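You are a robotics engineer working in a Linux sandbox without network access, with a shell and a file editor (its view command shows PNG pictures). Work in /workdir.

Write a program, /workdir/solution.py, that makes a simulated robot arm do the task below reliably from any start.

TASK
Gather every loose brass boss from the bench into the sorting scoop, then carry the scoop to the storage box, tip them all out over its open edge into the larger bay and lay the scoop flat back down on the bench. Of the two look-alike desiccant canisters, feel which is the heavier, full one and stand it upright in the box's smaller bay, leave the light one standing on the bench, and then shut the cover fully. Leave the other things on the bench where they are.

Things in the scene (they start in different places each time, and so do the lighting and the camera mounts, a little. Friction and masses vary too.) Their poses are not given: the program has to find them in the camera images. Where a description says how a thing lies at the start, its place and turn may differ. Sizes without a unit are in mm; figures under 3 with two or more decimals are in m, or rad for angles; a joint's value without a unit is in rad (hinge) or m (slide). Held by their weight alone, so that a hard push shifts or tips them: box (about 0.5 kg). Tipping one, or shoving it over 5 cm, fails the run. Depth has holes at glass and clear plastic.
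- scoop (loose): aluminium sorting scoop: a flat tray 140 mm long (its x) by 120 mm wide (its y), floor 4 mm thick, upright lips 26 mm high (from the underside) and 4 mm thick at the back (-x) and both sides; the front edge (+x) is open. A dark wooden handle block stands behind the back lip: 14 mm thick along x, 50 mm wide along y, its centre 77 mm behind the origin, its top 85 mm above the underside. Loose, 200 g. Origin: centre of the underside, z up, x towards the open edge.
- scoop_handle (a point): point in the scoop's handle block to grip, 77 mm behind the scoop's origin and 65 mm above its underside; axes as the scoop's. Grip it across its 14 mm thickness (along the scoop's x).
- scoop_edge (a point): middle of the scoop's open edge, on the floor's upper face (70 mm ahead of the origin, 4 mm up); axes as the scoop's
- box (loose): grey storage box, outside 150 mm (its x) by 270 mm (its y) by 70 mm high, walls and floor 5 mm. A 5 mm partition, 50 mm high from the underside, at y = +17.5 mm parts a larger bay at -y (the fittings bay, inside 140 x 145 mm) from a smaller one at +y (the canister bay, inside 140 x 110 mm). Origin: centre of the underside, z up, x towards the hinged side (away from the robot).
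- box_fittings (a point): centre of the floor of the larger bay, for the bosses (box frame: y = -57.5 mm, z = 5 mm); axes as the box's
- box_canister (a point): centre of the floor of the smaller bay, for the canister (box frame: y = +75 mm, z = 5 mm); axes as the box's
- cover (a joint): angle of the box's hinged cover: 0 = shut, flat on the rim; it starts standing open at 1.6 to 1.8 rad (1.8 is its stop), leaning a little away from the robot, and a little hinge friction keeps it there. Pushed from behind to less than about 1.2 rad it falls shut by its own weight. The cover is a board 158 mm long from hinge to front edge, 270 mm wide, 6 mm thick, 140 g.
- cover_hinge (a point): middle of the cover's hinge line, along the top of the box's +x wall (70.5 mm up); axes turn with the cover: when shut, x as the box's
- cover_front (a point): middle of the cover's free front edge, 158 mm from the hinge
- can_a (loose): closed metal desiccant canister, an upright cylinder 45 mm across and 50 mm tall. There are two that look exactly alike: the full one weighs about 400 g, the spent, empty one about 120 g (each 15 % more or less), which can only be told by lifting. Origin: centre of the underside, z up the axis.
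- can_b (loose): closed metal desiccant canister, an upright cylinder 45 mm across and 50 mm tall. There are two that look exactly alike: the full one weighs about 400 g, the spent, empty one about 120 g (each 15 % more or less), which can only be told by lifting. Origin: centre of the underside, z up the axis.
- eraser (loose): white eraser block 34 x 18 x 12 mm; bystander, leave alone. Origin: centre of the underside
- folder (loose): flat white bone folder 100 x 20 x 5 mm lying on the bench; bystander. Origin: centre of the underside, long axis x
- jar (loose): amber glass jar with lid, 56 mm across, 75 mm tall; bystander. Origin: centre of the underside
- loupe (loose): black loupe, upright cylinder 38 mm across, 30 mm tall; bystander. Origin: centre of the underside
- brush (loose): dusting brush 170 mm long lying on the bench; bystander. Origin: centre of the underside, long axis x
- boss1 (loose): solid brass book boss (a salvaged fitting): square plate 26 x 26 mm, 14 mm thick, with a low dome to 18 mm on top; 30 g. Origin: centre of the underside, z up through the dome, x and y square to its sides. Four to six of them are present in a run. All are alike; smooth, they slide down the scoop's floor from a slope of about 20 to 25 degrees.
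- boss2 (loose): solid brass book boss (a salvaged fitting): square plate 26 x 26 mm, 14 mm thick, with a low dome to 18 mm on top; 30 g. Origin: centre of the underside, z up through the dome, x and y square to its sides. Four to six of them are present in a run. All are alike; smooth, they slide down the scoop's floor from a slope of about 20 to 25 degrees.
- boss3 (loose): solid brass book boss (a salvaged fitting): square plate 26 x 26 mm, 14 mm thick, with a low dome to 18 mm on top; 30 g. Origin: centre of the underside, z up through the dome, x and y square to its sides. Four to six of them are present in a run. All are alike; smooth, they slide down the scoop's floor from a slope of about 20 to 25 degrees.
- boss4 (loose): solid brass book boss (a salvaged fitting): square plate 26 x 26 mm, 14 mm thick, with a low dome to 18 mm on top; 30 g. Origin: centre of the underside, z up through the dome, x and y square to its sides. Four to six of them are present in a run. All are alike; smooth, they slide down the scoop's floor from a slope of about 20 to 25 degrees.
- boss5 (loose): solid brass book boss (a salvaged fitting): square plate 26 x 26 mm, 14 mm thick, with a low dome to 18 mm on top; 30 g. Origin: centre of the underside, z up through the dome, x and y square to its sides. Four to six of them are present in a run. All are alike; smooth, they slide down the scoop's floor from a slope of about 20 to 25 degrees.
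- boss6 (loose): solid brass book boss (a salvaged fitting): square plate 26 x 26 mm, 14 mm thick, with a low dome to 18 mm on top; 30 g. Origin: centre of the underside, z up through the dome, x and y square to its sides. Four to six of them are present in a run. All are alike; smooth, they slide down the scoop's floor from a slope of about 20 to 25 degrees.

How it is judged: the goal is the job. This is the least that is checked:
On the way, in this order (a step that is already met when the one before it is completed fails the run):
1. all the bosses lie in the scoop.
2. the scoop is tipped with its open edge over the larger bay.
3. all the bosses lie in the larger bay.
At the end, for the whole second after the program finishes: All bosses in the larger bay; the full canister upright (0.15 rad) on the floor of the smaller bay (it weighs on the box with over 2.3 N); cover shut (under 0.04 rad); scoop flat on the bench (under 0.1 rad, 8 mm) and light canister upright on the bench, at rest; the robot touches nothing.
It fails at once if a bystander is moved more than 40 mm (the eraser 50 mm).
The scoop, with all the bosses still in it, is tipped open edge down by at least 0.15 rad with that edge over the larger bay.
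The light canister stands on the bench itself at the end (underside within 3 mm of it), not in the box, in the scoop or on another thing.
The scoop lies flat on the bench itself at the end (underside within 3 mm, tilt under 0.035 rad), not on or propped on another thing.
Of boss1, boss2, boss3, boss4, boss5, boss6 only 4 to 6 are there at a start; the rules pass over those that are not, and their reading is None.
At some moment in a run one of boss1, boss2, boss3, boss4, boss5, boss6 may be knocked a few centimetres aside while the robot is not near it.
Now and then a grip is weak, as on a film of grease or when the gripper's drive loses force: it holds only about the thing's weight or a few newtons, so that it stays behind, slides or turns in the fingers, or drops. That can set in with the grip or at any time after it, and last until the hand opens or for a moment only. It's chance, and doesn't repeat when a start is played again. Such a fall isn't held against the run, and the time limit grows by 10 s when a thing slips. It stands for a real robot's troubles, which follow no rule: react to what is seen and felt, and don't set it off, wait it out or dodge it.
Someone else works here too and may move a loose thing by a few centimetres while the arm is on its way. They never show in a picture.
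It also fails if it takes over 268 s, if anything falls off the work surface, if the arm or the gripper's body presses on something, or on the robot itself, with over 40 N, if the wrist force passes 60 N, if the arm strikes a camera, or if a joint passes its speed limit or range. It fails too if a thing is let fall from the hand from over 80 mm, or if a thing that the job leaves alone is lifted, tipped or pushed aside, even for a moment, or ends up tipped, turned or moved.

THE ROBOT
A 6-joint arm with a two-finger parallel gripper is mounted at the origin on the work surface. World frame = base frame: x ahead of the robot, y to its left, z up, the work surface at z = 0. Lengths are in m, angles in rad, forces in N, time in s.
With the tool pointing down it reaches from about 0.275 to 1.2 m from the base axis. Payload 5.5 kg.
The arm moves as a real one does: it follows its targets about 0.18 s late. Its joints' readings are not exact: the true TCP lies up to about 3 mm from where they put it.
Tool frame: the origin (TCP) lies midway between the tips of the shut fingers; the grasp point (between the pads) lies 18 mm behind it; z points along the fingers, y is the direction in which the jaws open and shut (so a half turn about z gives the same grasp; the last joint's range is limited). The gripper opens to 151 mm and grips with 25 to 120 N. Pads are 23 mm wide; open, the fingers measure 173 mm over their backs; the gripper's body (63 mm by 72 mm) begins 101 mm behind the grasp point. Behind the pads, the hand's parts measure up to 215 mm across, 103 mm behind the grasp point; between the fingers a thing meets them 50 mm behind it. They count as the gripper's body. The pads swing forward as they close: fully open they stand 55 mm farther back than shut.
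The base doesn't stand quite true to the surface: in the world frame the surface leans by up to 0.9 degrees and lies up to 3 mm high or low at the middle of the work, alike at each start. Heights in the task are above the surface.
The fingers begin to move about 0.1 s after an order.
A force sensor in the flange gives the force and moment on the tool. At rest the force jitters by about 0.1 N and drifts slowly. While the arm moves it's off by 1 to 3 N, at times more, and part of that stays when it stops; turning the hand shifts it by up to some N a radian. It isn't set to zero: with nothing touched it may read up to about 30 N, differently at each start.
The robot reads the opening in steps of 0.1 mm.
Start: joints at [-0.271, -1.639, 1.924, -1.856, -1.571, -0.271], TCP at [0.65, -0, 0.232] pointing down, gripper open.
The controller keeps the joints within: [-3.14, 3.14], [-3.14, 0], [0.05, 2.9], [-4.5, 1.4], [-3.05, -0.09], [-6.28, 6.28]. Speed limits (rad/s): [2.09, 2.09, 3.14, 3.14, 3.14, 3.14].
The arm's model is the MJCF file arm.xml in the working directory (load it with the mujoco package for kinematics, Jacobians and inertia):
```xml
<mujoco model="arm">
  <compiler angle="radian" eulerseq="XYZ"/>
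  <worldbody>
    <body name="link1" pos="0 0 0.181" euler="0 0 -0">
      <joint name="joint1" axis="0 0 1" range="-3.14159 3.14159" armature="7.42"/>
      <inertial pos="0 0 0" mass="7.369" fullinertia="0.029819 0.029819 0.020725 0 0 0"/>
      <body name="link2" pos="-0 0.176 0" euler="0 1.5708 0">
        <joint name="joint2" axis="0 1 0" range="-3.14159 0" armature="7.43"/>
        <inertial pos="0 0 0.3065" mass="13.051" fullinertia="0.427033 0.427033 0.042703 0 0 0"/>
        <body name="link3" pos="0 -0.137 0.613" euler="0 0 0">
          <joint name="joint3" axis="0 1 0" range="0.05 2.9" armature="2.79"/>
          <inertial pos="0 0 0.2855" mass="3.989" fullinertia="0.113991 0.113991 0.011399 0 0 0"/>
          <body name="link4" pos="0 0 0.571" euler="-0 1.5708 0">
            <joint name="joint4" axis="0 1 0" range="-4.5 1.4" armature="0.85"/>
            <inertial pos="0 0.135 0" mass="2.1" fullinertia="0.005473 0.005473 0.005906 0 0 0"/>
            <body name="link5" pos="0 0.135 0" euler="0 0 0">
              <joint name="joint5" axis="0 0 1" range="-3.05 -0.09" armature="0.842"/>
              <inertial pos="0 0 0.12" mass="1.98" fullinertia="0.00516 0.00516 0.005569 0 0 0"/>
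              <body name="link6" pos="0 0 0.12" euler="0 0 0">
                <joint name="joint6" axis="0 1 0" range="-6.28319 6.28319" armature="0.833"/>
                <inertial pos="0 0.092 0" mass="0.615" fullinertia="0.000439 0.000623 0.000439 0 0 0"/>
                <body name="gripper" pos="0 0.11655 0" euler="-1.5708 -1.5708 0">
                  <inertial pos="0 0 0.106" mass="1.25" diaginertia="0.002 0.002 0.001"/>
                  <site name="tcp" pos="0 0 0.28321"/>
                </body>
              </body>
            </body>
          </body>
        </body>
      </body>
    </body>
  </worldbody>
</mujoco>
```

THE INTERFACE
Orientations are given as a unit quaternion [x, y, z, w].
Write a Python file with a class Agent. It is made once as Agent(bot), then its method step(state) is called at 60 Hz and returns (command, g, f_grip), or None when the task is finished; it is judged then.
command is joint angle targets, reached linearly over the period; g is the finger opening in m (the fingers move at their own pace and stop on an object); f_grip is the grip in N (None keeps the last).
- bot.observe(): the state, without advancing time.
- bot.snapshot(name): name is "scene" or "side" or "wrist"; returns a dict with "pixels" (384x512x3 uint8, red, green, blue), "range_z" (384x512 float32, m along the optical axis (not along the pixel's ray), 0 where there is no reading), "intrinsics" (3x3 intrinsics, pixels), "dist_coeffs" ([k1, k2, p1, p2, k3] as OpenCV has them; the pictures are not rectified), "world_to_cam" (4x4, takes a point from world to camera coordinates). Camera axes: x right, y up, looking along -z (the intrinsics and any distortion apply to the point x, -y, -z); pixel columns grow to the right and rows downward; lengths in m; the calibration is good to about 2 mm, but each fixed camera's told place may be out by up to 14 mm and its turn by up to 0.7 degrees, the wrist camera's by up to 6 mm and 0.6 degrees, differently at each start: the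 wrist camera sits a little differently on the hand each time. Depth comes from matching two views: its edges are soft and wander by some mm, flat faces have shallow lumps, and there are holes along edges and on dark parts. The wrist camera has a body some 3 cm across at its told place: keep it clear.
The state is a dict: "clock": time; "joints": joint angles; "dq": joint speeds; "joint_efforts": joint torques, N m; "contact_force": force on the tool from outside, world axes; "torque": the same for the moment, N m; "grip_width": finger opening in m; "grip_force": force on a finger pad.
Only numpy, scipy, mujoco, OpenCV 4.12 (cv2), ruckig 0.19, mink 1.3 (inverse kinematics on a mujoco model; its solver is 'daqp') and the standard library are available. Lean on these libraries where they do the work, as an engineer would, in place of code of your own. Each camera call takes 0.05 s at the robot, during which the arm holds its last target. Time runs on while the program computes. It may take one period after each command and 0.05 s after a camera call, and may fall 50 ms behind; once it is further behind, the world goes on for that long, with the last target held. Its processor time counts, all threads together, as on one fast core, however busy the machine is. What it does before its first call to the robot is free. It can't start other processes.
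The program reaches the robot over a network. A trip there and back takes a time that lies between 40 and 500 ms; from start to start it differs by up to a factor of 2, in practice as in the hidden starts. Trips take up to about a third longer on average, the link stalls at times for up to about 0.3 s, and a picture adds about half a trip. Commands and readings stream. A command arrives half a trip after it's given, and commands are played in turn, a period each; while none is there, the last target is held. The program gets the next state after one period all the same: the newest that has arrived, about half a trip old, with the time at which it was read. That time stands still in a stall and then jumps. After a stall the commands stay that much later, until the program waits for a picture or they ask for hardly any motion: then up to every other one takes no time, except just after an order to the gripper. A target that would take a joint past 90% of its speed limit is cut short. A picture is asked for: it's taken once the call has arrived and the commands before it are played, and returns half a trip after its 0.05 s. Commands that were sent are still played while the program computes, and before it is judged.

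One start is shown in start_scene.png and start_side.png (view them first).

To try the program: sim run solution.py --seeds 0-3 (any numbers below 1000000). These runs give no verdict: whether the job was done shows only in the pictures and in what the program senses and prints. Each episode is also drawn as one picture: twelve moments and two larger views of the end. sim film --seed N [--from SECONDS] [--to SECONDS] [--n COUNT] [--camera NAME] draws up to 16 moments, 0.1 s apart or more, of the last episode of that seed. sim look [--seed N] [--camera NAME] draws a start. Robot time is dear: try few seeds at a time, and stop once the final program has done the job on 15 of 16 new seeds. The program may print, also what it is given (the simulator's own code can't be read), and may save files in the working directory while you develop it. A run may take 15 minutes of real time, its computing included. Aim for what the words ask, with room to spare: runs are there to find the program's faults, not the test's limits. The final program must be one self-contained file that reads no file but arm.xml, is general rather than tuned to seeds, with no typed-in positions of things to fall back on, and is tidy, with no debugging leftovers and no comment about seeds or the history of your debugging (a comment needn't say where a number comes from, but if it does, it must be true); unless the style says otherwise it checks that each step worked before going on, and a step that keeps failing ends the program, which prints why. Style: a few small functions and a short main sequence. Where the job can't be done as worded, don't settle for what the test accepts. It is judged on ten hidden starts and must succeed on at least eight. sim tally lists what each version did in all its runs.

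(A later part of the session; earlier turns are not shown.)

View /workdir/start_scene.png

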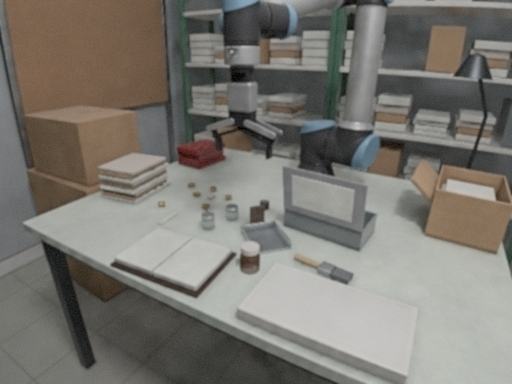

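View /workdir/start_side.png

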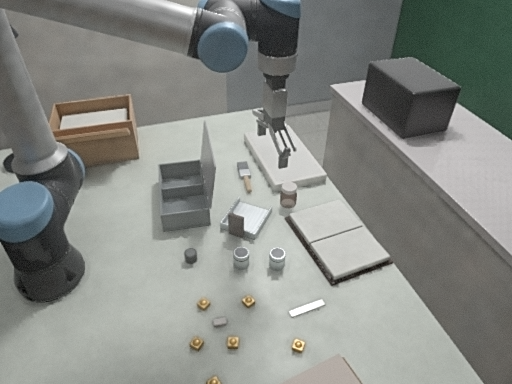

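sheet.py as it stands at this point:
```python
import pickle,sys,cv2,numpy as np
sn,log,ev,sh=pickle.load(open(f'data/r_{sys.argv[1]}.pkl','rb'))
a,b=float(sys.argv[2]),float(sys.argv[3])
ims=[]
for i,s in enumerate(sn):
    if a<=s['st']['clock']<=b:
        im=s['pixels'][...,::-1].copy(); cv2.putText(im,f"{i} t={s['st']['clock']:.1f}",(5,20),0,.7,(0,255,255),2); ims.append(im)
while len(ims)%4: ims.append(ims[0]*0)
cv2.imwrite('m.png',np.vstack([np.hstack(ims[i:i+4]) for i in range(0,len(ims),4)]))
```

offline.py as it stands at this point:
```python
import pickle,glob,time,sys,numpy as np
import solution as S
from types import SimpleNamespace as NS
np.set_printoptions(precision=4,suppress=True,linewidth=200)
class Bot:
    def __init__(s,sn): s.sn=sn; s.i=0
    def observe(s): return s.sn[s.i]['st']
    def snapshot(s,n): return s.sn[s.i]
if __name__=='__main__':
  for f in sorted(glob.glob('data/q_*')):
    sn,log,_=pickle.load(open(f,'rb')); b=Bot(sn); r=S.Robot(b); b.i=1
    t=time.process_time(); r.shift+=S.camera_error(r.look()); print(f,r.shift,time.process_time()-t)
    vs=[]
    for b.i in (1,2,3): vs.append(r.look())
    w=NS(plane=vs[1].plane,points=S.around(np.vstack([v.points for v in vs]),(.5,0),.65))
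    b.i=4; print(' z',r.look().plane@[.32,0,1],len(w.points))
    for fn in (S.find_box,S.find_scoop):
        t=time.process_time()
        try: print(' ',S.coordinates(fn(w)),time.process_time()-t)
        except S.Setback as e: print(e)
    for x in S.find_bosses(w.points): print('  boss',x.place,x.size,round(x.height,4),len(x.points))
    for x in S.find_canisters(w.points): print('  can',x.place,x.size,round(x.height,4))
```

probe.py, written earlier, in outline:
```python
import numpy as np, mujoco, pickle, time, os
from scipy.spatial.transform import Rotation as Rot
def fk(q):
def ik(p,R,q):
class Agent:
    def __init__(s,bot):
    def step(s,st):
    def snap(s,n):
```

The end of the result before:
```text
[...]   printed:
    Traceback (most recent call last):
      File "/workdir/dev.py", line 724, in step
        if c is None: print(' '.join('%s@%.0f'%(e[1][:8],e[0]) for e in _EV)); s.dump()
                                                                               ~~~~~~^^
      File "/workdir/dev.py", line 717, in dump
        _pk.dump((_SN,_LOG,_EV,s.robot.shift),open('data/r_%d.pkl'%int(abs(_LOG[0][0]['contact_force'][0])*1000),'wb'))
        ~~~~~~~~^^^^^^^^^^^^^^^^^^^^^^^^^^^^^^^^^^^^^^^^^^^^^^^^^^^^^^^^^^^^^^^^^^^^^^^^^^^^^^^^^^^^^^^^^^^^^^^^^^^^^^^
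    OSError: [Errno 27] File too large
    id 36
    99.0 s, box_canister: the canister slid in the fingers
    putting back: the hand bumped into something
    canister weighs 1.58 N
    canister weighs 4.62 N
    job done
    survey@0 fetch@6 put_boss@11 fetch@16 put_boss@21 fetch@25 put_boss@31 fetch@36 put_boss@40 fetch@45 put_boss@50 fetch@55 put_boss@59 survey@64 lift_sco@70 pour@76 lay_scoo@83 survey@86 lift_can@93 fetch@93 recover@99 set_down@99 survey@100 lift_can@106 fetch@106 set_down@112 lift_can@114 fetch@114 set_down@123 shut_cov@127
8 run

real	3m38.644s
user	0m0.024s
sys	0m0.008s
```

```bash
cd /workdir; rm -f data/r_36.pkl; python sheet.py 1252 0 22; cp m.png m1.png; python sheet.py 484 25 60; cp m.png m2.png; python sheet.py 2140 56 82; cat > v6.py <<'E'
from offline import *
import cv2
for id in sys.argv[1:]:
  sn,log,ev,sh=pickle.load(open(f'data/r_{id}.pkl','rb')); b=Bot(sn); r=S.Robot(b); r.shift=sh
  for b.i in (2,4):
    v=r.look(); P=v.points
    for bl in S.blobs(S.between(P[P[:,4]>40],.008,.03)):
        if bl.size[1]<.15: print(id,b.i,bl.place,bl.size,len(bl.points),np.percentile(bl.points[:,4],[15,50,85]))
E
python v6.py 1252 484 2140
```

View /workdir/m1.png

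View /workdir/m2.png

View /workdir/m.png

```text
1252 2 [0.2964 0.5049 0.0159] [0.015 0.035] 28 [67.05 73.   79.  ]
1252 2 [0.3093 0.5484 0.0159] [0.0025 0.047 ] 40 [69.7 74.  77. ]
1252 2 [0.3182 0.695  0.0157] [0.002  0.0413] 30 [68.35 75.   79.  ]
1252 2 [0.6593 0.2406 0.0163] [0.0209 0.0825] 510 [56. 69. 78.]
1252 4 [ 0.4134 -0.3585  0.0158] [0.0243 0.0261] 183 [64. 83. 96.]
1252 4 [ 0.4321 -0.2352  0.0148] [0.0259 0.0267] 167 [63. 81. 98.]
1252 4 [ 0.4943 -0.1599  0.0149] [0.026  0.0269] 155 [ 66.  88. 107.]
1252 4 [ 0.5089 -0.3635  0.0168] [0.0244 0.0253] 183 [68. 87. 99.]
484 2 [0.6864 0.222  0.0176] [0.0216 0.0851] 525 [65. 78. 83.]
484 4 [ 0.3582 -0.2642  0.0167] [0.0256 0.0271] 183 [ 80.9 101.  136. ]
484 4 [ 0.4318 -0.369   0.018 ] [0.0259 0.0262] 199 [ 85. 108. 136.]
484 4 [ 0.4533 -0.4569  0.0198] [0.0259 0.027 ] 232 [ 90.65 114.   140.  ]
484 4 [ 0.4739 -0.246   0.017 ] [0.0257 0.0274] 181 [ 79. 100. 134.]
484 4 [ 0.4942 -0.3121  0.0177] [0.0258 0.0263] 186 [ 84.   107.   132.25]
2140 2 [0.5774 0.386  0.0152] [0.0216 0.0815] 397 [61. 75. 80.]
2140 4 [ 0.3298 -0.3144  0.0164] [0.0271 0.0284] 204 [ 77.  101.5 132. ]
2140 4 [ 0.4226 -0.2446  0.0167] [0.0274 0.0275] 187 [ 72.   95.  133.1]
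2140 4 [ 0.4363 -0.3171  0.0155] [0.0271 0.0277] 213 [ 75.8  97.  130. ]
2140 4 [ 0.6028 -0.3418  0.0183] [0.0259 0.0262] 192 [ 81.  102.5 141. ]
2140 4 [ 0.6127 -0.2212  0.017 ] [0.026  0.0264] 152 [ 77.  100.5 141. ]
```

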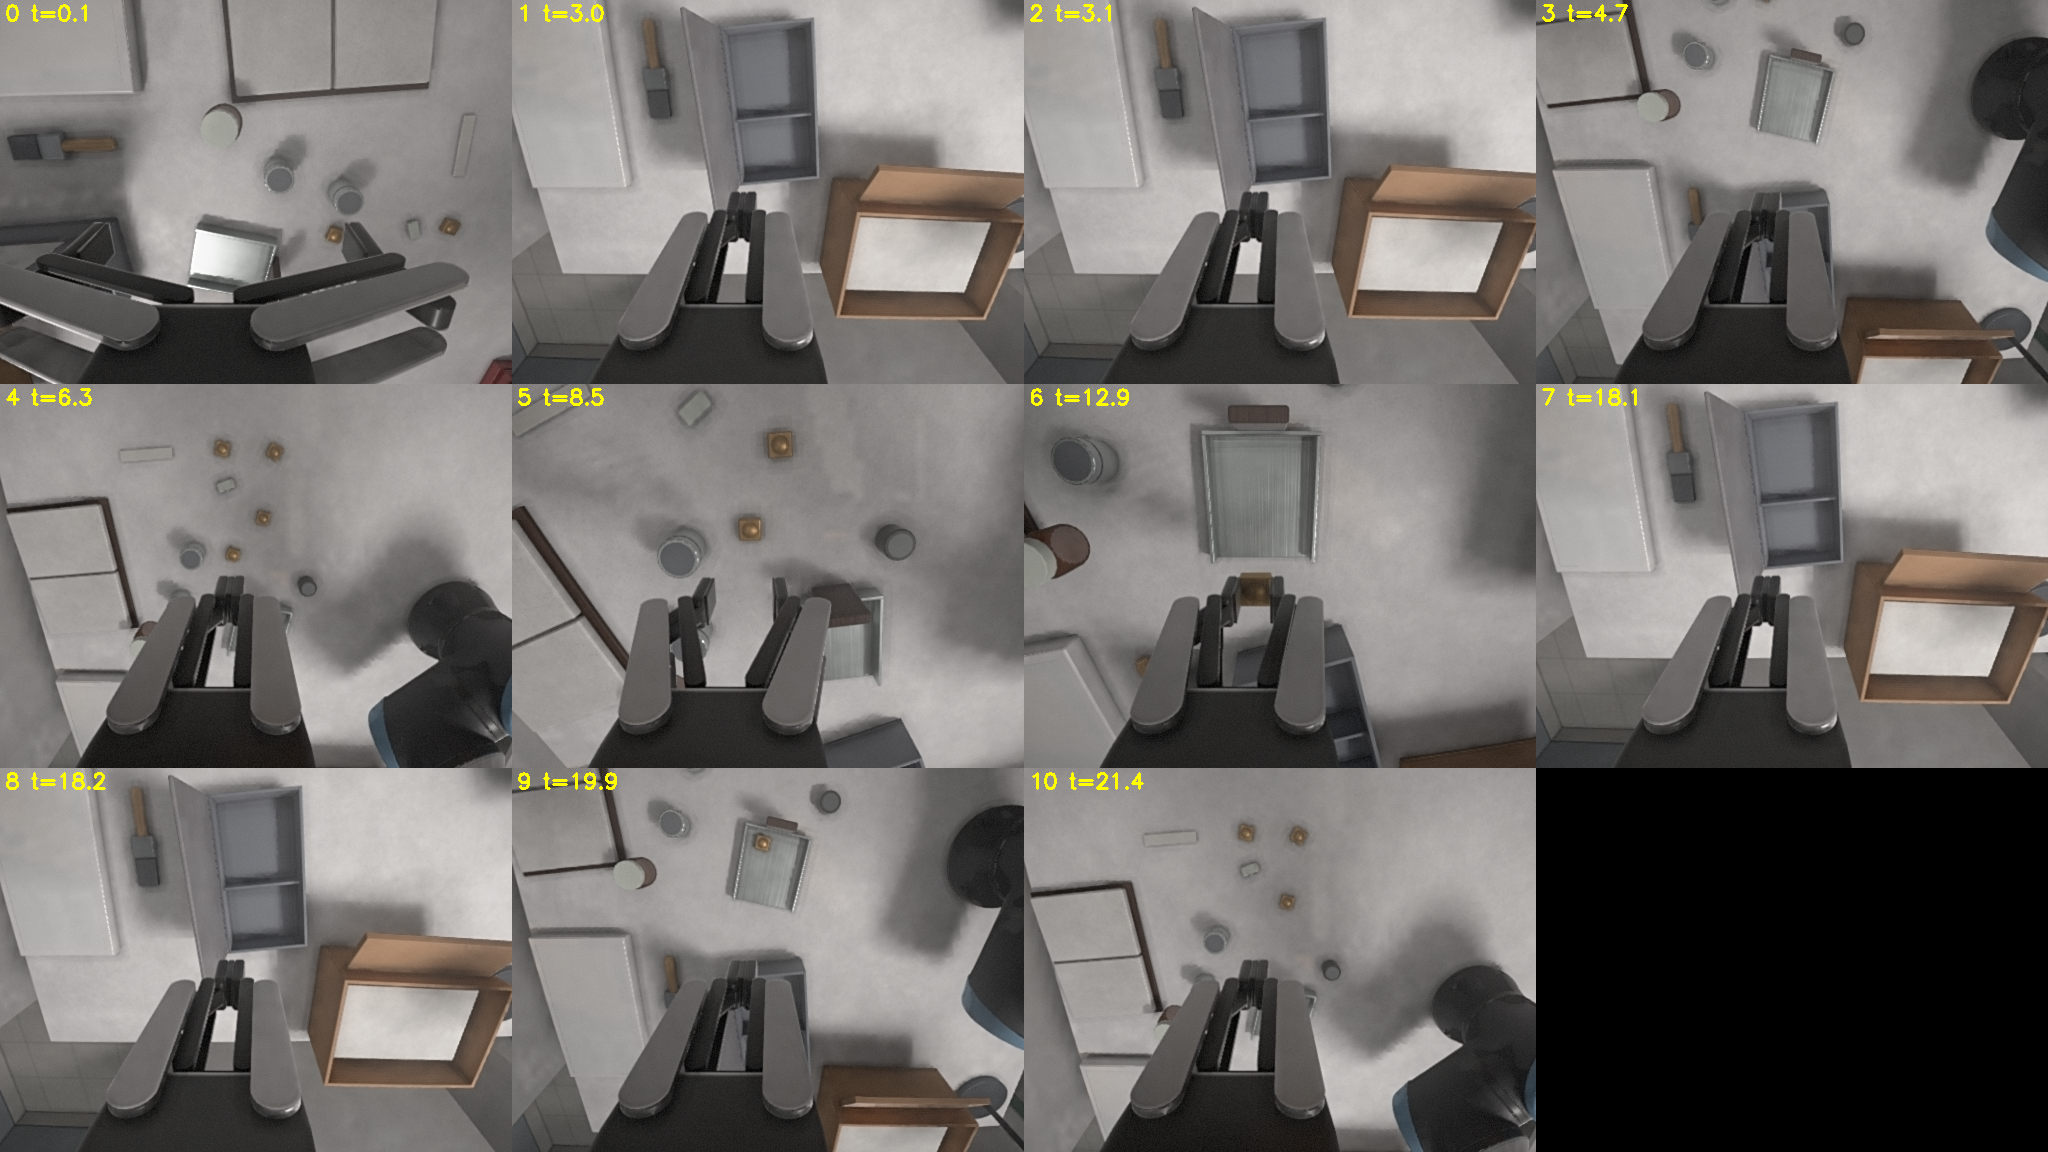

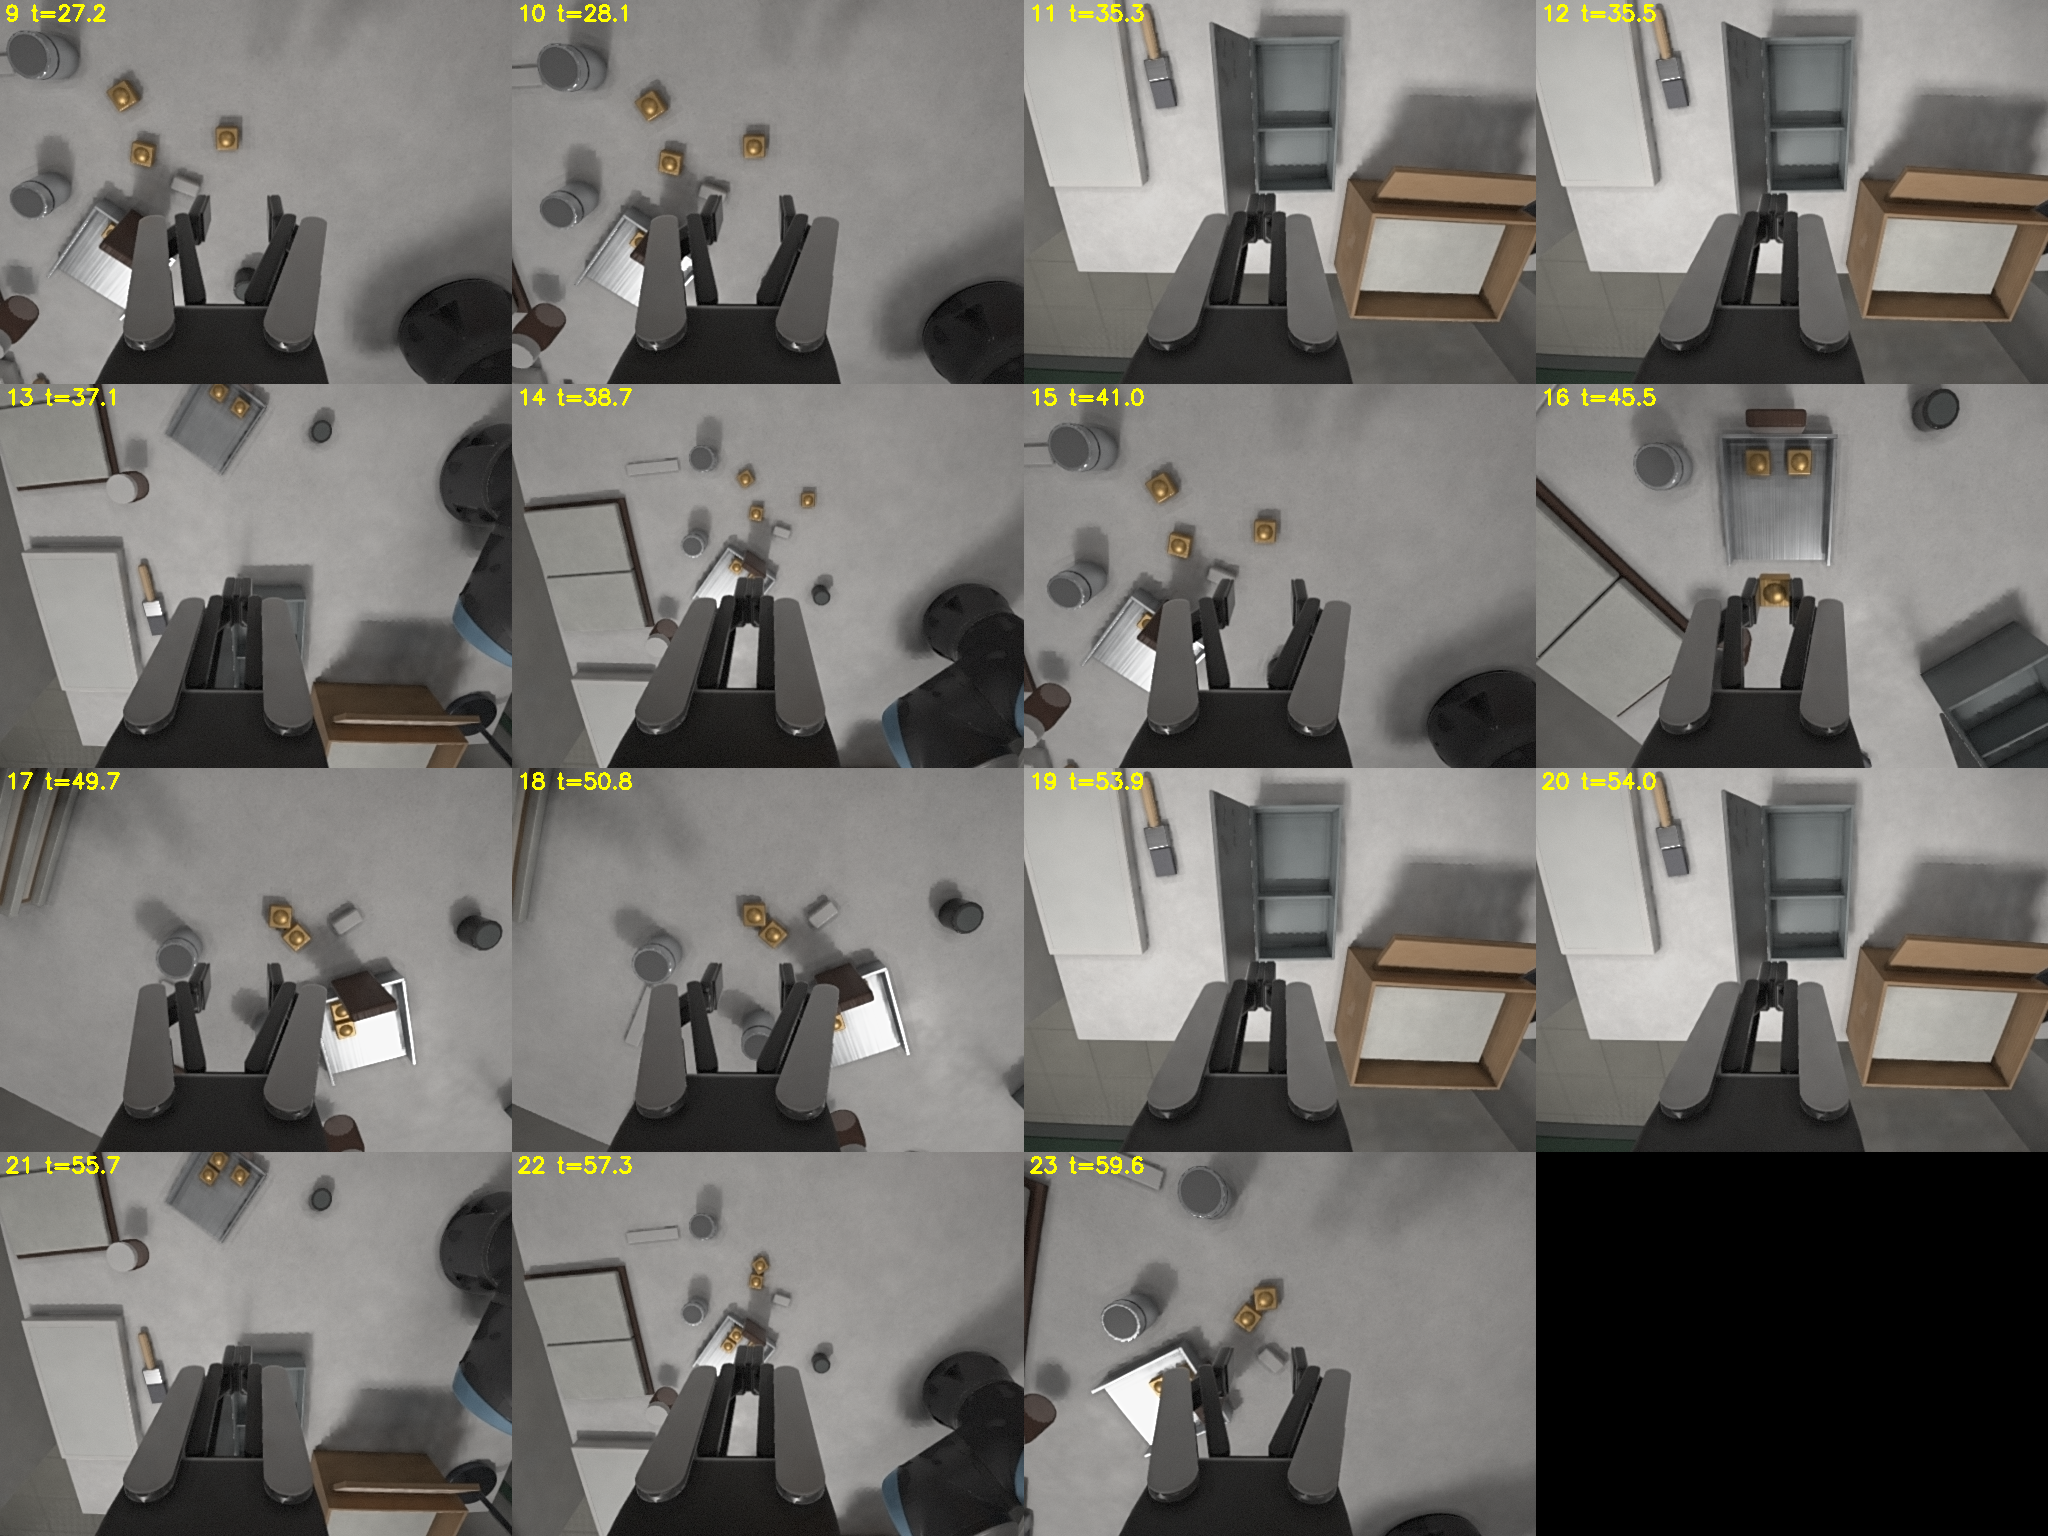

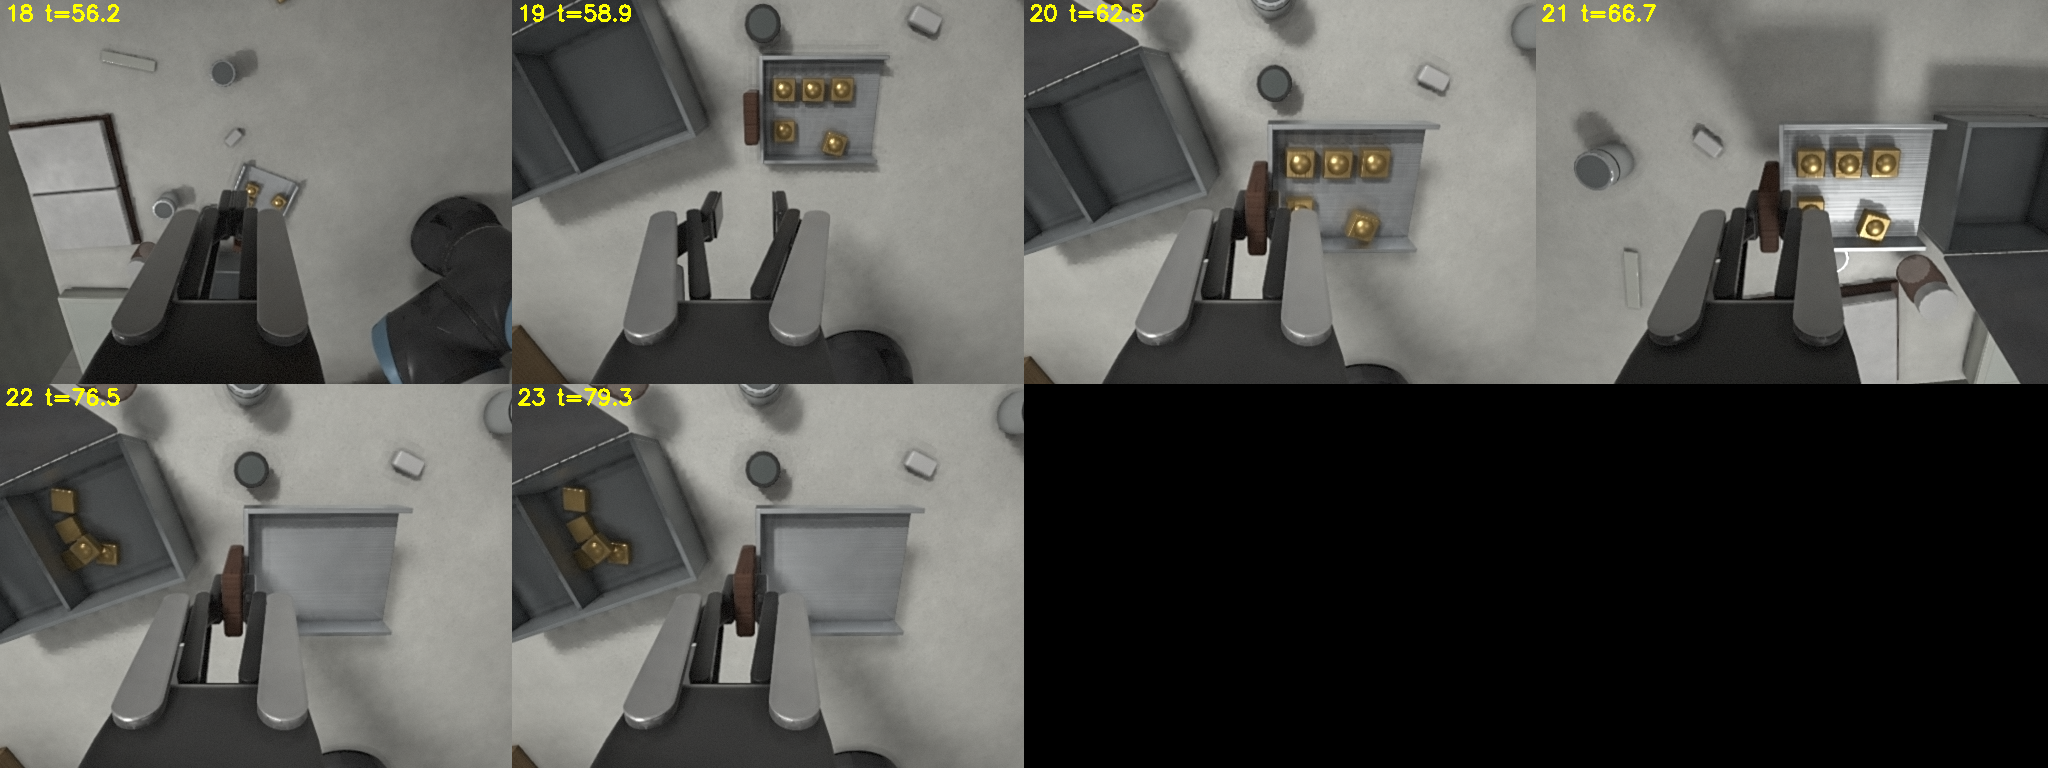

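```bash
cd /workdir; cat > v7.py <<'E'
from offline import *
from probe import fk
id,a,bb=sys.argv[1],float(sys.argv[2]),float(sys.argv[3]); k=int(sys.argv[4])
sn,log,ev,sh=pickle.load(open(f'data/r_{id}.pkl','rb'))
np.set_printoptions(precision=1)
for st,c in log[::k]:
    if a<=st['clock']<=bb and c:
        p,R=fk(st['joints']); print('%.2f'%st['clock'],p*1e3,'cmdz %.1f'%(fk(c[0])[0][2]*1e3),st['contact_force'],(st['torque']*10),'w %.1f f %.1f'%(st['grip_width']*1e3,st['grip_force']),round(c[1]*1e3),c[2])
E
python v7.py 2140 76.4 82 6; python v7.py 1424 96 101.5 10; cat > v8.py <<'E'
from offline import *
for id,idx in (('2140',(20,21,22,23)),('4055',(20,21,22))):
  sn,log,ev,sh=pickle.load(open(f'data/r_{id}.pkl','rb')); b=Bot(sn); r=S.Robot(b); r.shift=sh
  H=S.inv(S.pose(-0.077, 0, 0.040, np.pi / 2))
  for b.i in idx:
    v=r.look(); print(S.coordinates(S.inv(H)@S.scoop_in_hand(v,H)),v.plane,S.coordinates(v.hand))
E
python v8.py;  python sheet.py 1424 47 66
```

View /workdir/m.png

```text
76.59 [474.5 -12.2 126.9] cmdz 127.0 [ 2.8 -8.1 -1.7] [-0.2 -0.6 -1.1] w 11.4 f 73.8 0 70.0
76.69 [474.4 -12.2 126.9] cmdz 127.0 [ 3.3 -8.3 -1.8] [-0.2 -0.7 -1.2] w 11.4 f 73.8 0 70.0
76.79 [474.2 -12.4 126.9] cmdz 124.1 [ 2.3 -8.  -1.5] [ 0.  -0.5 -1.1] w 11.4 f 73.8 0 70.0
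76.89 [474.2 -12.5 126.5] cmdz 113.4 [ 2.3 -7.7 -0.4] [ 0.2 -0.5 -1.1] w 11.4 f 73.8 0 70.0
76.99 [474.3 -12.7 123. ] cmdz 95.4 [ 2.4 -8.1  0.6] [ 0.  -0.4 -1.1] w 11.4 f 73.8 0 70.0
77.08 [474.4 -12.7 114.6] cmdz 75.4 [ 2.1 -8.3  0. ] [ 0.2 -0.2 -1.1] w 11.4 f 73.8 0 70.0
77.18 [474.6 -12.8  99.8] cmdz 56.3 [ 1.8 -8.2  0.1] [ 0.1 -0.4 -1. ] w 11.4 f 73.8 0 70.0
77.28 [474.6 -12.8  81.7] cmdz 43.8 [ 3.2 -8.2 -1.3] [ 0.2 -0.7 -1.2] w 11.4 f 73.8 0 70.0
77.38 [474.3 -12.7  63.8] cmdz 39.2 [ 2.2 -7.7 -2. ] [ 0.1 -0.5 -1.1] w 11.4 f 73.8 0 70.0
77.48 [474.  -12.6  50.4] cmdz 39.1 [ 2.  -7.9 -1.5] [ 0.4 -0.6 -1.1] w 11.4 f 73.8 0 70.0
77.59 [473.8 -12.5  42.9] cmdz 39.1 [ 3.  -8.1 -2.4] [ 0.1 -0.5 -1.2] w 11.4 f 73.8 0 70.0
77.68 [473.8 -12.6  40.5] cmdz 47.4 [-4.4 -3.1 19.4] [14.4 20.4 -1.3] w 11.4 f 77.9 0 70.0
77.79 [474.7 -12.9  40.6] cmdz 47.4 [ 3.4 -9.3 -0.7] [-3.5 -3.  -1. ] w 11.4 f 73.8 0 70.0
77.89 [473.9 -12.6  43.4] cmdz 47.4 [ 2.  -8.4 -1.7] [-0.  -0.4 -1.2] w 11.4 f 73.7 0 70.0
77.98 [473.9 -12.6  45.7] cmdz 47.4 [ 2.5 -7.9 -1.4] [-0.  -0.5 -1.1] w 11.4 f 73.7 0 70.0
78.08 [473.9 -12.6  46.7] cmdz 47.4 [ 2.2 -7.9 -1. ] [ 0.  -0.6 -1.1] w 11.4 f 73.7 0 70.0
78.19 [473.8 -12.6  47.1] cmdz 48.0 [ 2.8 -8.3 -1.4] [ 0.  -0.5 -1.2] w 11.4 f 73.7 0 25.0
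78.29 [473.8 -12.5  47.2] cmdz 54.7 [ 2.6 -7.9 -1.4] [ 0.1 -0.7 -1.1] w 11.4 f 73.7 0 25.0
78.38 [473.6 -12.5  48.5] cmdz 69.5 [ 2.1 -8.3 -2.1] [ 0.2 -0.5 -1.1] w 11.4 f 73.7 0 25.0
78.49 [473.5 -12.5  54.9] cmdz 91.2 [ 2.6 -8.2 -2.9] [ 0.3 -0.5 -1.1] w 11.4 f 73.7 0 25.0
78.59 [473.6 -12.6  67.8] cmdz 110.9 [ 3.3 -7.3 -2.4] [ 0.3 -0.5 -1.1] w 11.4 f 73.7 0 25.0
78.69 [474.1 -12.9  86. ] cmdz 122.8 [ 2.4 -8.2 -2. ] [-0.2 -0.5 -1.1] w 11.4 f 73.7 0 25.0
78.78 [474.5 -13.1 102.5] cmdz 126.7 [ 1.7 -9.1  0.5] [-0.4 -0.4 -1.1] w 11.4 f 73.7 0 25.0
78.88 [474.6 -13.3 115.8] cmdz 126.8 [ 2.4 -7.8  0.3] [-0.3 -0.4 -1. ] w 11.4 f 73.7 0 25.0
78.99 [474.4 -13.2 123. ] cmdz 126.8 [ 2.4 -7.9 -0.8] [-0.5 -0.5 -1.1] w 11.4 f 73.7 0 25.0
79.09 [474.2 -13.2 125.4] cmdz 126.8 [ 2.2 -8.1 -1.7] [-0.4 -0.3 -1.1] w 11.4 f 73.7 0 25.0
79.18 [474.1 -13.1 126.2] cmdz 126.8 [ 1.9 -8.2 -1.5] [-0.4 -0.4 -1.1] w 11.4 f 73.7 0 25.0
79.45 [474.  -13.1 126.6] cmdz 126.8 [ 2.3 -8.5 -1.5] [-0.4 -0.5 -1.1] w 11.4 f 73.7 0 25.0
79.56 [474.1 -12.9 126.6] cmdz 126.6 [ 1.9 -8.5 -1.5] [-0.7 -0.4 -1.1] w 11.4 f 73.7 0 25.0
79.65 [474.3 -12.5 126.6] cmdz 121.2 [ 2.3 -8.  -1.5] [-0.2 -0.5 -1.1] w 11.4 f 73.7 0 25.0
79.75 [474.5 -12.2 125.8] cmdz 107.9 [ 2.6 -7.9 -0.3] [-0.2 -0.4 -1.1] w 11.4 f 73.7 0 25.0
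79.86 [474.8 -12.2 120.4] cmdz 88.5 [ 2.7 -7.7 -0.1] [-0.4 -0.4 -1.2] w 11.4 f 73.7 0 25.0
79.95 [474.9 -12.2 110. ] cmdz 68.5 [ 3.3 -8.1 -0.6] [-0.4 -0.6 -1. ] w 11.4 f 73.7 0 25.0
80.06 [475.  -12.3  92.2] cmdz 51.3 [ 2.3 -8.1  0.2] [-0.3 -0.6 -1.1] w 11.4 f 73.7 0 25.0
80.15 [475.  -12.2  75.3] cmdz 41.8 [ 2.3 -8.  -0.5] [-0.2 -0.6 -1. ] w 11.4 f 73.7 0 25.0
80.26 [474.6 -12.1  57.5] cmdz 39.7 [ 2.1 -8.3 -2.4] [-0.2 -0.4 -1.1] w 11.4 f 73.8 0 25.0
80.36 [474.4 -12.   47. ] cmdz 39.7 [ 2.4 -8.5 -1.4] [-0.2 -0.4 -1.2] w 11.4 f 73.8 0 25.0
80.45 [474.2 -12.   42.4] cmdz 39.7 [ 2.5 -7.8 -1.7] [-0.3 -0.4 -1.2] w 11.4 f 73.8 0 25.0
80.55 [474.3 -12.   40.6] cmdz 39.7 [-1.3 -6.8 11.2] [ 6.2  9.7 -1.3] w 11.4 f 76.4 0 25.0
80.66 [475.  -12.2  40.5] cmdz 39.7 [-1.  -6.8 12.9] [ 4.6 11.8 -1.8] w 11.4 f 76.1 34 25.0
80.76 [475.2 -12.3  40.5] cmdz 39.7 [-1.4 -6.3 14.9] [ 5.2 13.5 -1.8] w 11.4 f 76.3 34 25.0
80.86 [474.8 -12.2  40. ] cmdz 39.7 [ 2.3 -8.5  0.4] [-1.1  0.3 -1.2] w 19.2 f 0.0 34 25.0
80.95 [474.6 -12.1  39.8] cmdz 39.8 [ 2.1 -8.   0.4] [-1.2 -0.1 -1.1] w 33.1 f 0.0 34 25.0
81.06 [474.6 -12.1  39.7] cmdz 44.5 [ 2.3 -8.2  0.4] [-1.2 -0.1 -1.1] w 34.0 f 0.0 34 25.0
81.16 [474.5 -12.1  40.4] cmdz 62.6 [ 2.5 -8.  -0.3] [-1.3 -0.3 -1.1] w 34.0 f 0.0 34 25.0
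81.26 [474.2 -12.   46.1] cmdz 95.7 [ 2.1 -7.  -1.4] [-1.1 -0.  -1.1] w 34.0 f 0.0 34 25.0
81.36 [474.3 -12.   62.1] cmdz 141.9 [ 1.3 -7.1 -1.7] [-1.   0.1 -1. ] w 34.0 f 0.0 34 25.0
81.46 [475.  -12.3  91.2] cmdz 191.8 [ 3.3 -8.3 -2.2] [-1. -0. -1.] w 34.0 f 0.0 34 25.0
81.55 [476.  -12.7 128. ] cmdz 241.8 [ 2.3 -7.6 -0.7] [-1.3 -0.2 -1.2] w 34.0 f 0.0 34 25.0
81.65 [476.9 -13.  174.3] cmdz 290.2 [ 2.6 -7.3 -0.8] [-1.1 -0.4 -1.1] w 34.0 f 0.0 34 25.0
81.75 [477.3 -13.2 223.1] cmdz 328.1 [ 2.8 -7.9  1.8] [-1.3 -0.3 -1.2] w 34.0 f 0.0 34 25.0
81.86 [477.3 -13.2 274.1] cmdz 351.1 [ 2.1 -9.2  2.8] [-1.3 -0.3 -1.1] w 34.0 f 0.0 34 25.0
81.95 [476.8 -13.  310. ] cmdz 359.4 [ 2.2 -7.4  3.4] [-1.3 -0.3 -1.1] w 34.0 f 0.0 34 25.0
96.10 [ 584.9 -224.5  120.3] cmdz 120.0 [  4.6 -11.3  -1.5] [-6.8 -1.2 -4.9] w 69.0 f 0.0 69 25.0
96.27 [ 622.5 -222.   120.5] cmdz 120.0 [  6.3 -11.3  -2.1] [-6.9 -4.4 -5. ] w 69.0 f 0.0 69 25.0
96.43 [ 641.4 -220.4  120.2] cmdz 120.0 [  5.2 -11.3  -2.1] [-6.8 -3.5 -4.9] w 69.0 f 0.0 69 25.0
96.60 [ 645.7 -219.9  120. ] cmdz 120.0 [  4.5 -11.1  -1.9] [-7.3 -2.4 -5.1] w 69.0 f 0.0 69 25.0
96.77 [ 646.4 -219.8  120. ] cmdz 120.0 [  4.2 -12.2  -2.2] [-7.5 -1.8 -5.1] w 69.0 f 0.0 69 25.0
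97.08 [ 646.6 -219.9  120. ] cmdz 120.0 [  4.8 -11.6  -1.9] [-7.2 -1.9 -5.1] w 69.0 f 0.0 69 25.0
97.24 [ 644.8 -225.   120. ] cmdz 120.0 [ 4.5 -9.8 -0.9] [-5.5 -2.4 -4.5] w 69.0 f 0.0 69 25.0
97.41 [ 641.2 -235.9  120. ] cmdz 115.9 [  3.8 -10.9  -1.3] [-7.6 -1.6 -4.6] w 69.0 f 0.0 69 25.0
97.58 [ 640.  -239.8  117.9] cmdz 91.7 [  4.8 -11.4  -0.7] [-7.3 -2.  -4.9] w 69.0 f 0.0 69 25.0
97.74 [ 640.  -240.6  102.2] cmdz 58.3 [  4.  -10.9  -1. ] [-6.7 -1.5 -4.7] w 69.0 f 0.0 69 25.0
97.91 [ 640.  -240.7   73.2] cmdz 28.9 [  5.5 -12.   -1.6] [-7.1 -2.3 -5. ] w 69.0 f 0.0 69 25.0
98.08 [ 639.7 -240.6   42.6] cmdz 19.4 [  5.2 -11.2  -2.3] [-6.8 -2.3 -4.8] w 69.0 f 0.0 69 25.0
98.24 [ 639.3 -240.3   24.7] cmdz 19.4 [  4.6 -11.7  -2.4] [-7.2 -2.3 -5.1] w 69.0 f 0.0 69 25.0
98.41 [ 639.5 -240.4   20.3] cmdz 19.4 [  4.6 -10.8  -2. ] [-6.8 -2.1 -4.7] w 69.0 f 0.0 69 25.0
98.58 [ 639.5 -240.5   19.5] cmdz 19.4 [  4.7 -11.   -1.9] [-6.9 -2.1 -4.8] w 69.0 f 0.0 69 25.0
98.74 [ 639.6 -240.5   19.4] cmdz 19.4 [  4.7 -11.1  -1.6] [-6.8 -2.1 -4.8] w 69.0 f 0.0 69 25.0
98.91 [ 639.6 -240.5   19.4] cmdz 19.4 [  4.6 -11.   -1.3] [-6.8 -2.1 -4.8] w 69.0 f 0.0 0 70.0
99.08 [ 639.6 -240.5   19.4] cmdz 19.4 [  4.8 -11.   -1.9] [-6.9 -2.3 -4.8] w 66.4 f 0.0 0 70.0
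99.24 [ 640.  -240.8   19.9] cmdz 19.4 [  6.5 -11.2   5.1] [-6.8 -4.9 -4.8] w 42.1 f 71.7 0 70.0
99.41 [ 640.1 -240.9   20. ] cmdz 19.5 [  4.5 -10.8   6.1] [-6.  -2.5 -4.8] w 42.1 f 72.8 0 70.0
99.58 [ 640.1 -240.8   20.1] cmdz 24.6 [  6.1 -11.6   2.2] [-8.8 -6.9 -4.9] w 42.1 f 72.7 0 70.0
99.74 [ 639.4 -240.4   22.2] cmdz 32.5 [  4.9 -10.6  -3. ] [-6.8 -2.2 -4.8] w 42.1 f 71.9 0 70.0
99.91 [ 639.5 -240.4   28.9] cmdz 34.4 [  4.5 -11.   -2.4] [-7.  -2.3 -4.9] w 42.1 f 71.9 0 70.0
100.08 [ 639.6 -240.5   33.2] cmdz 34.4 [  4.9 -11.1  -2.5] [-7.  -2.3 -4.8] w 42.1 f 71.9 0 70.0
100.24 [ 639.5 -240.4   34.1] cmdz 34.4 [  5.  -11.4  -2.6] [-7.2 -2.4 -5. ] w 42.1 f 71.9 0 70.0
100.41 [ 639.5 -240.4   34.3] cmdz 34.4 [  4.8 -11.7  -2.7] [-7.2 -2.3 -5. ] w 42.1 f 71.9 0 70.0
100.58 [ 639.5 -240.4   34.3] cmdz 34.4 [  4.9 -11.4  -2.8] [-7.2 -2.3 -5. ] w 42.1 f 71.9 0 70.0
100.74 [ 639.5 -240.4   34.3] cmdz 34.4 [  5.  -11.6  -2.8] [-7.2 -2.3 -4.9] w 42.1 f 71.9 0 70.0
101.18 [ 639.5 -240.4   34.3] cmdz 34.4 [  4.9 -11.3  -2.9] [-7.3 -2.3 -5. ] w 42.1 f 71.9 0 70.0
101.35 [ 639.5 -240.3   34.3] cmdz 31.5 [  4.9 -11.3  -2.7] [-6.9 -2.1 -5. ] w 42.1 f 71.9 0 70.0
[ 0.0009  0.002  -0.0014  0.0092  0.0046  0.0062] [-0.0001 -0.011  -0.0037] [ 0.473  -0.0143  0.126  -0.3747 -0.0034 -0.01  ]
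[ 0.0009  0.0002 -0.0013  0.0075  0.0185 -0.0236] [ 0.0127 -0.0115 -0.0107] [ 0.5238 -0.1495  0.1277  3.0807  0.0064 -0.0066]
[ 0.0013  0.0006 -0.0006  0.0142  0.0127 -0.018 ] [-0.0002 -0.0109 -0.0036] [ 0.4747 -0.0121  0.1269 -0.3824 -0.0195 -0.018 ]
[ 0.0019  0.0005 -0.0008  0.0093 -0.0021 -0.0134] [-0.0002 -0.0109 -0.0036] [ 0.4741 -0.0131  0.1264 -0.3792 -0.0181 -0.0129]
[ 0.0006  0.0012 -0.0008  0.0027  0.0084  0.0045] [ 0.0134 -0.0191 -0.0118] [ 0.606  -0.1076  0.1276 -2.617   0.0021  0.0232]
[ 0.0001  0.0011 -0.001   0.0059  0.0122  0.0036] [ 0.0106 -0.0215 -0.0082] [ 0.5103  0.0278  0.1263 -3.072   0.0044 -0.0053]
[ 0.0003  0.0011 -0.0014  0.0071  0.0144  0.0022] [ 0.0134 -0.0191 -0.0119] [ 0.6101 -0.1072  0.1284 -2.6329  0.002  -0.0123]
```

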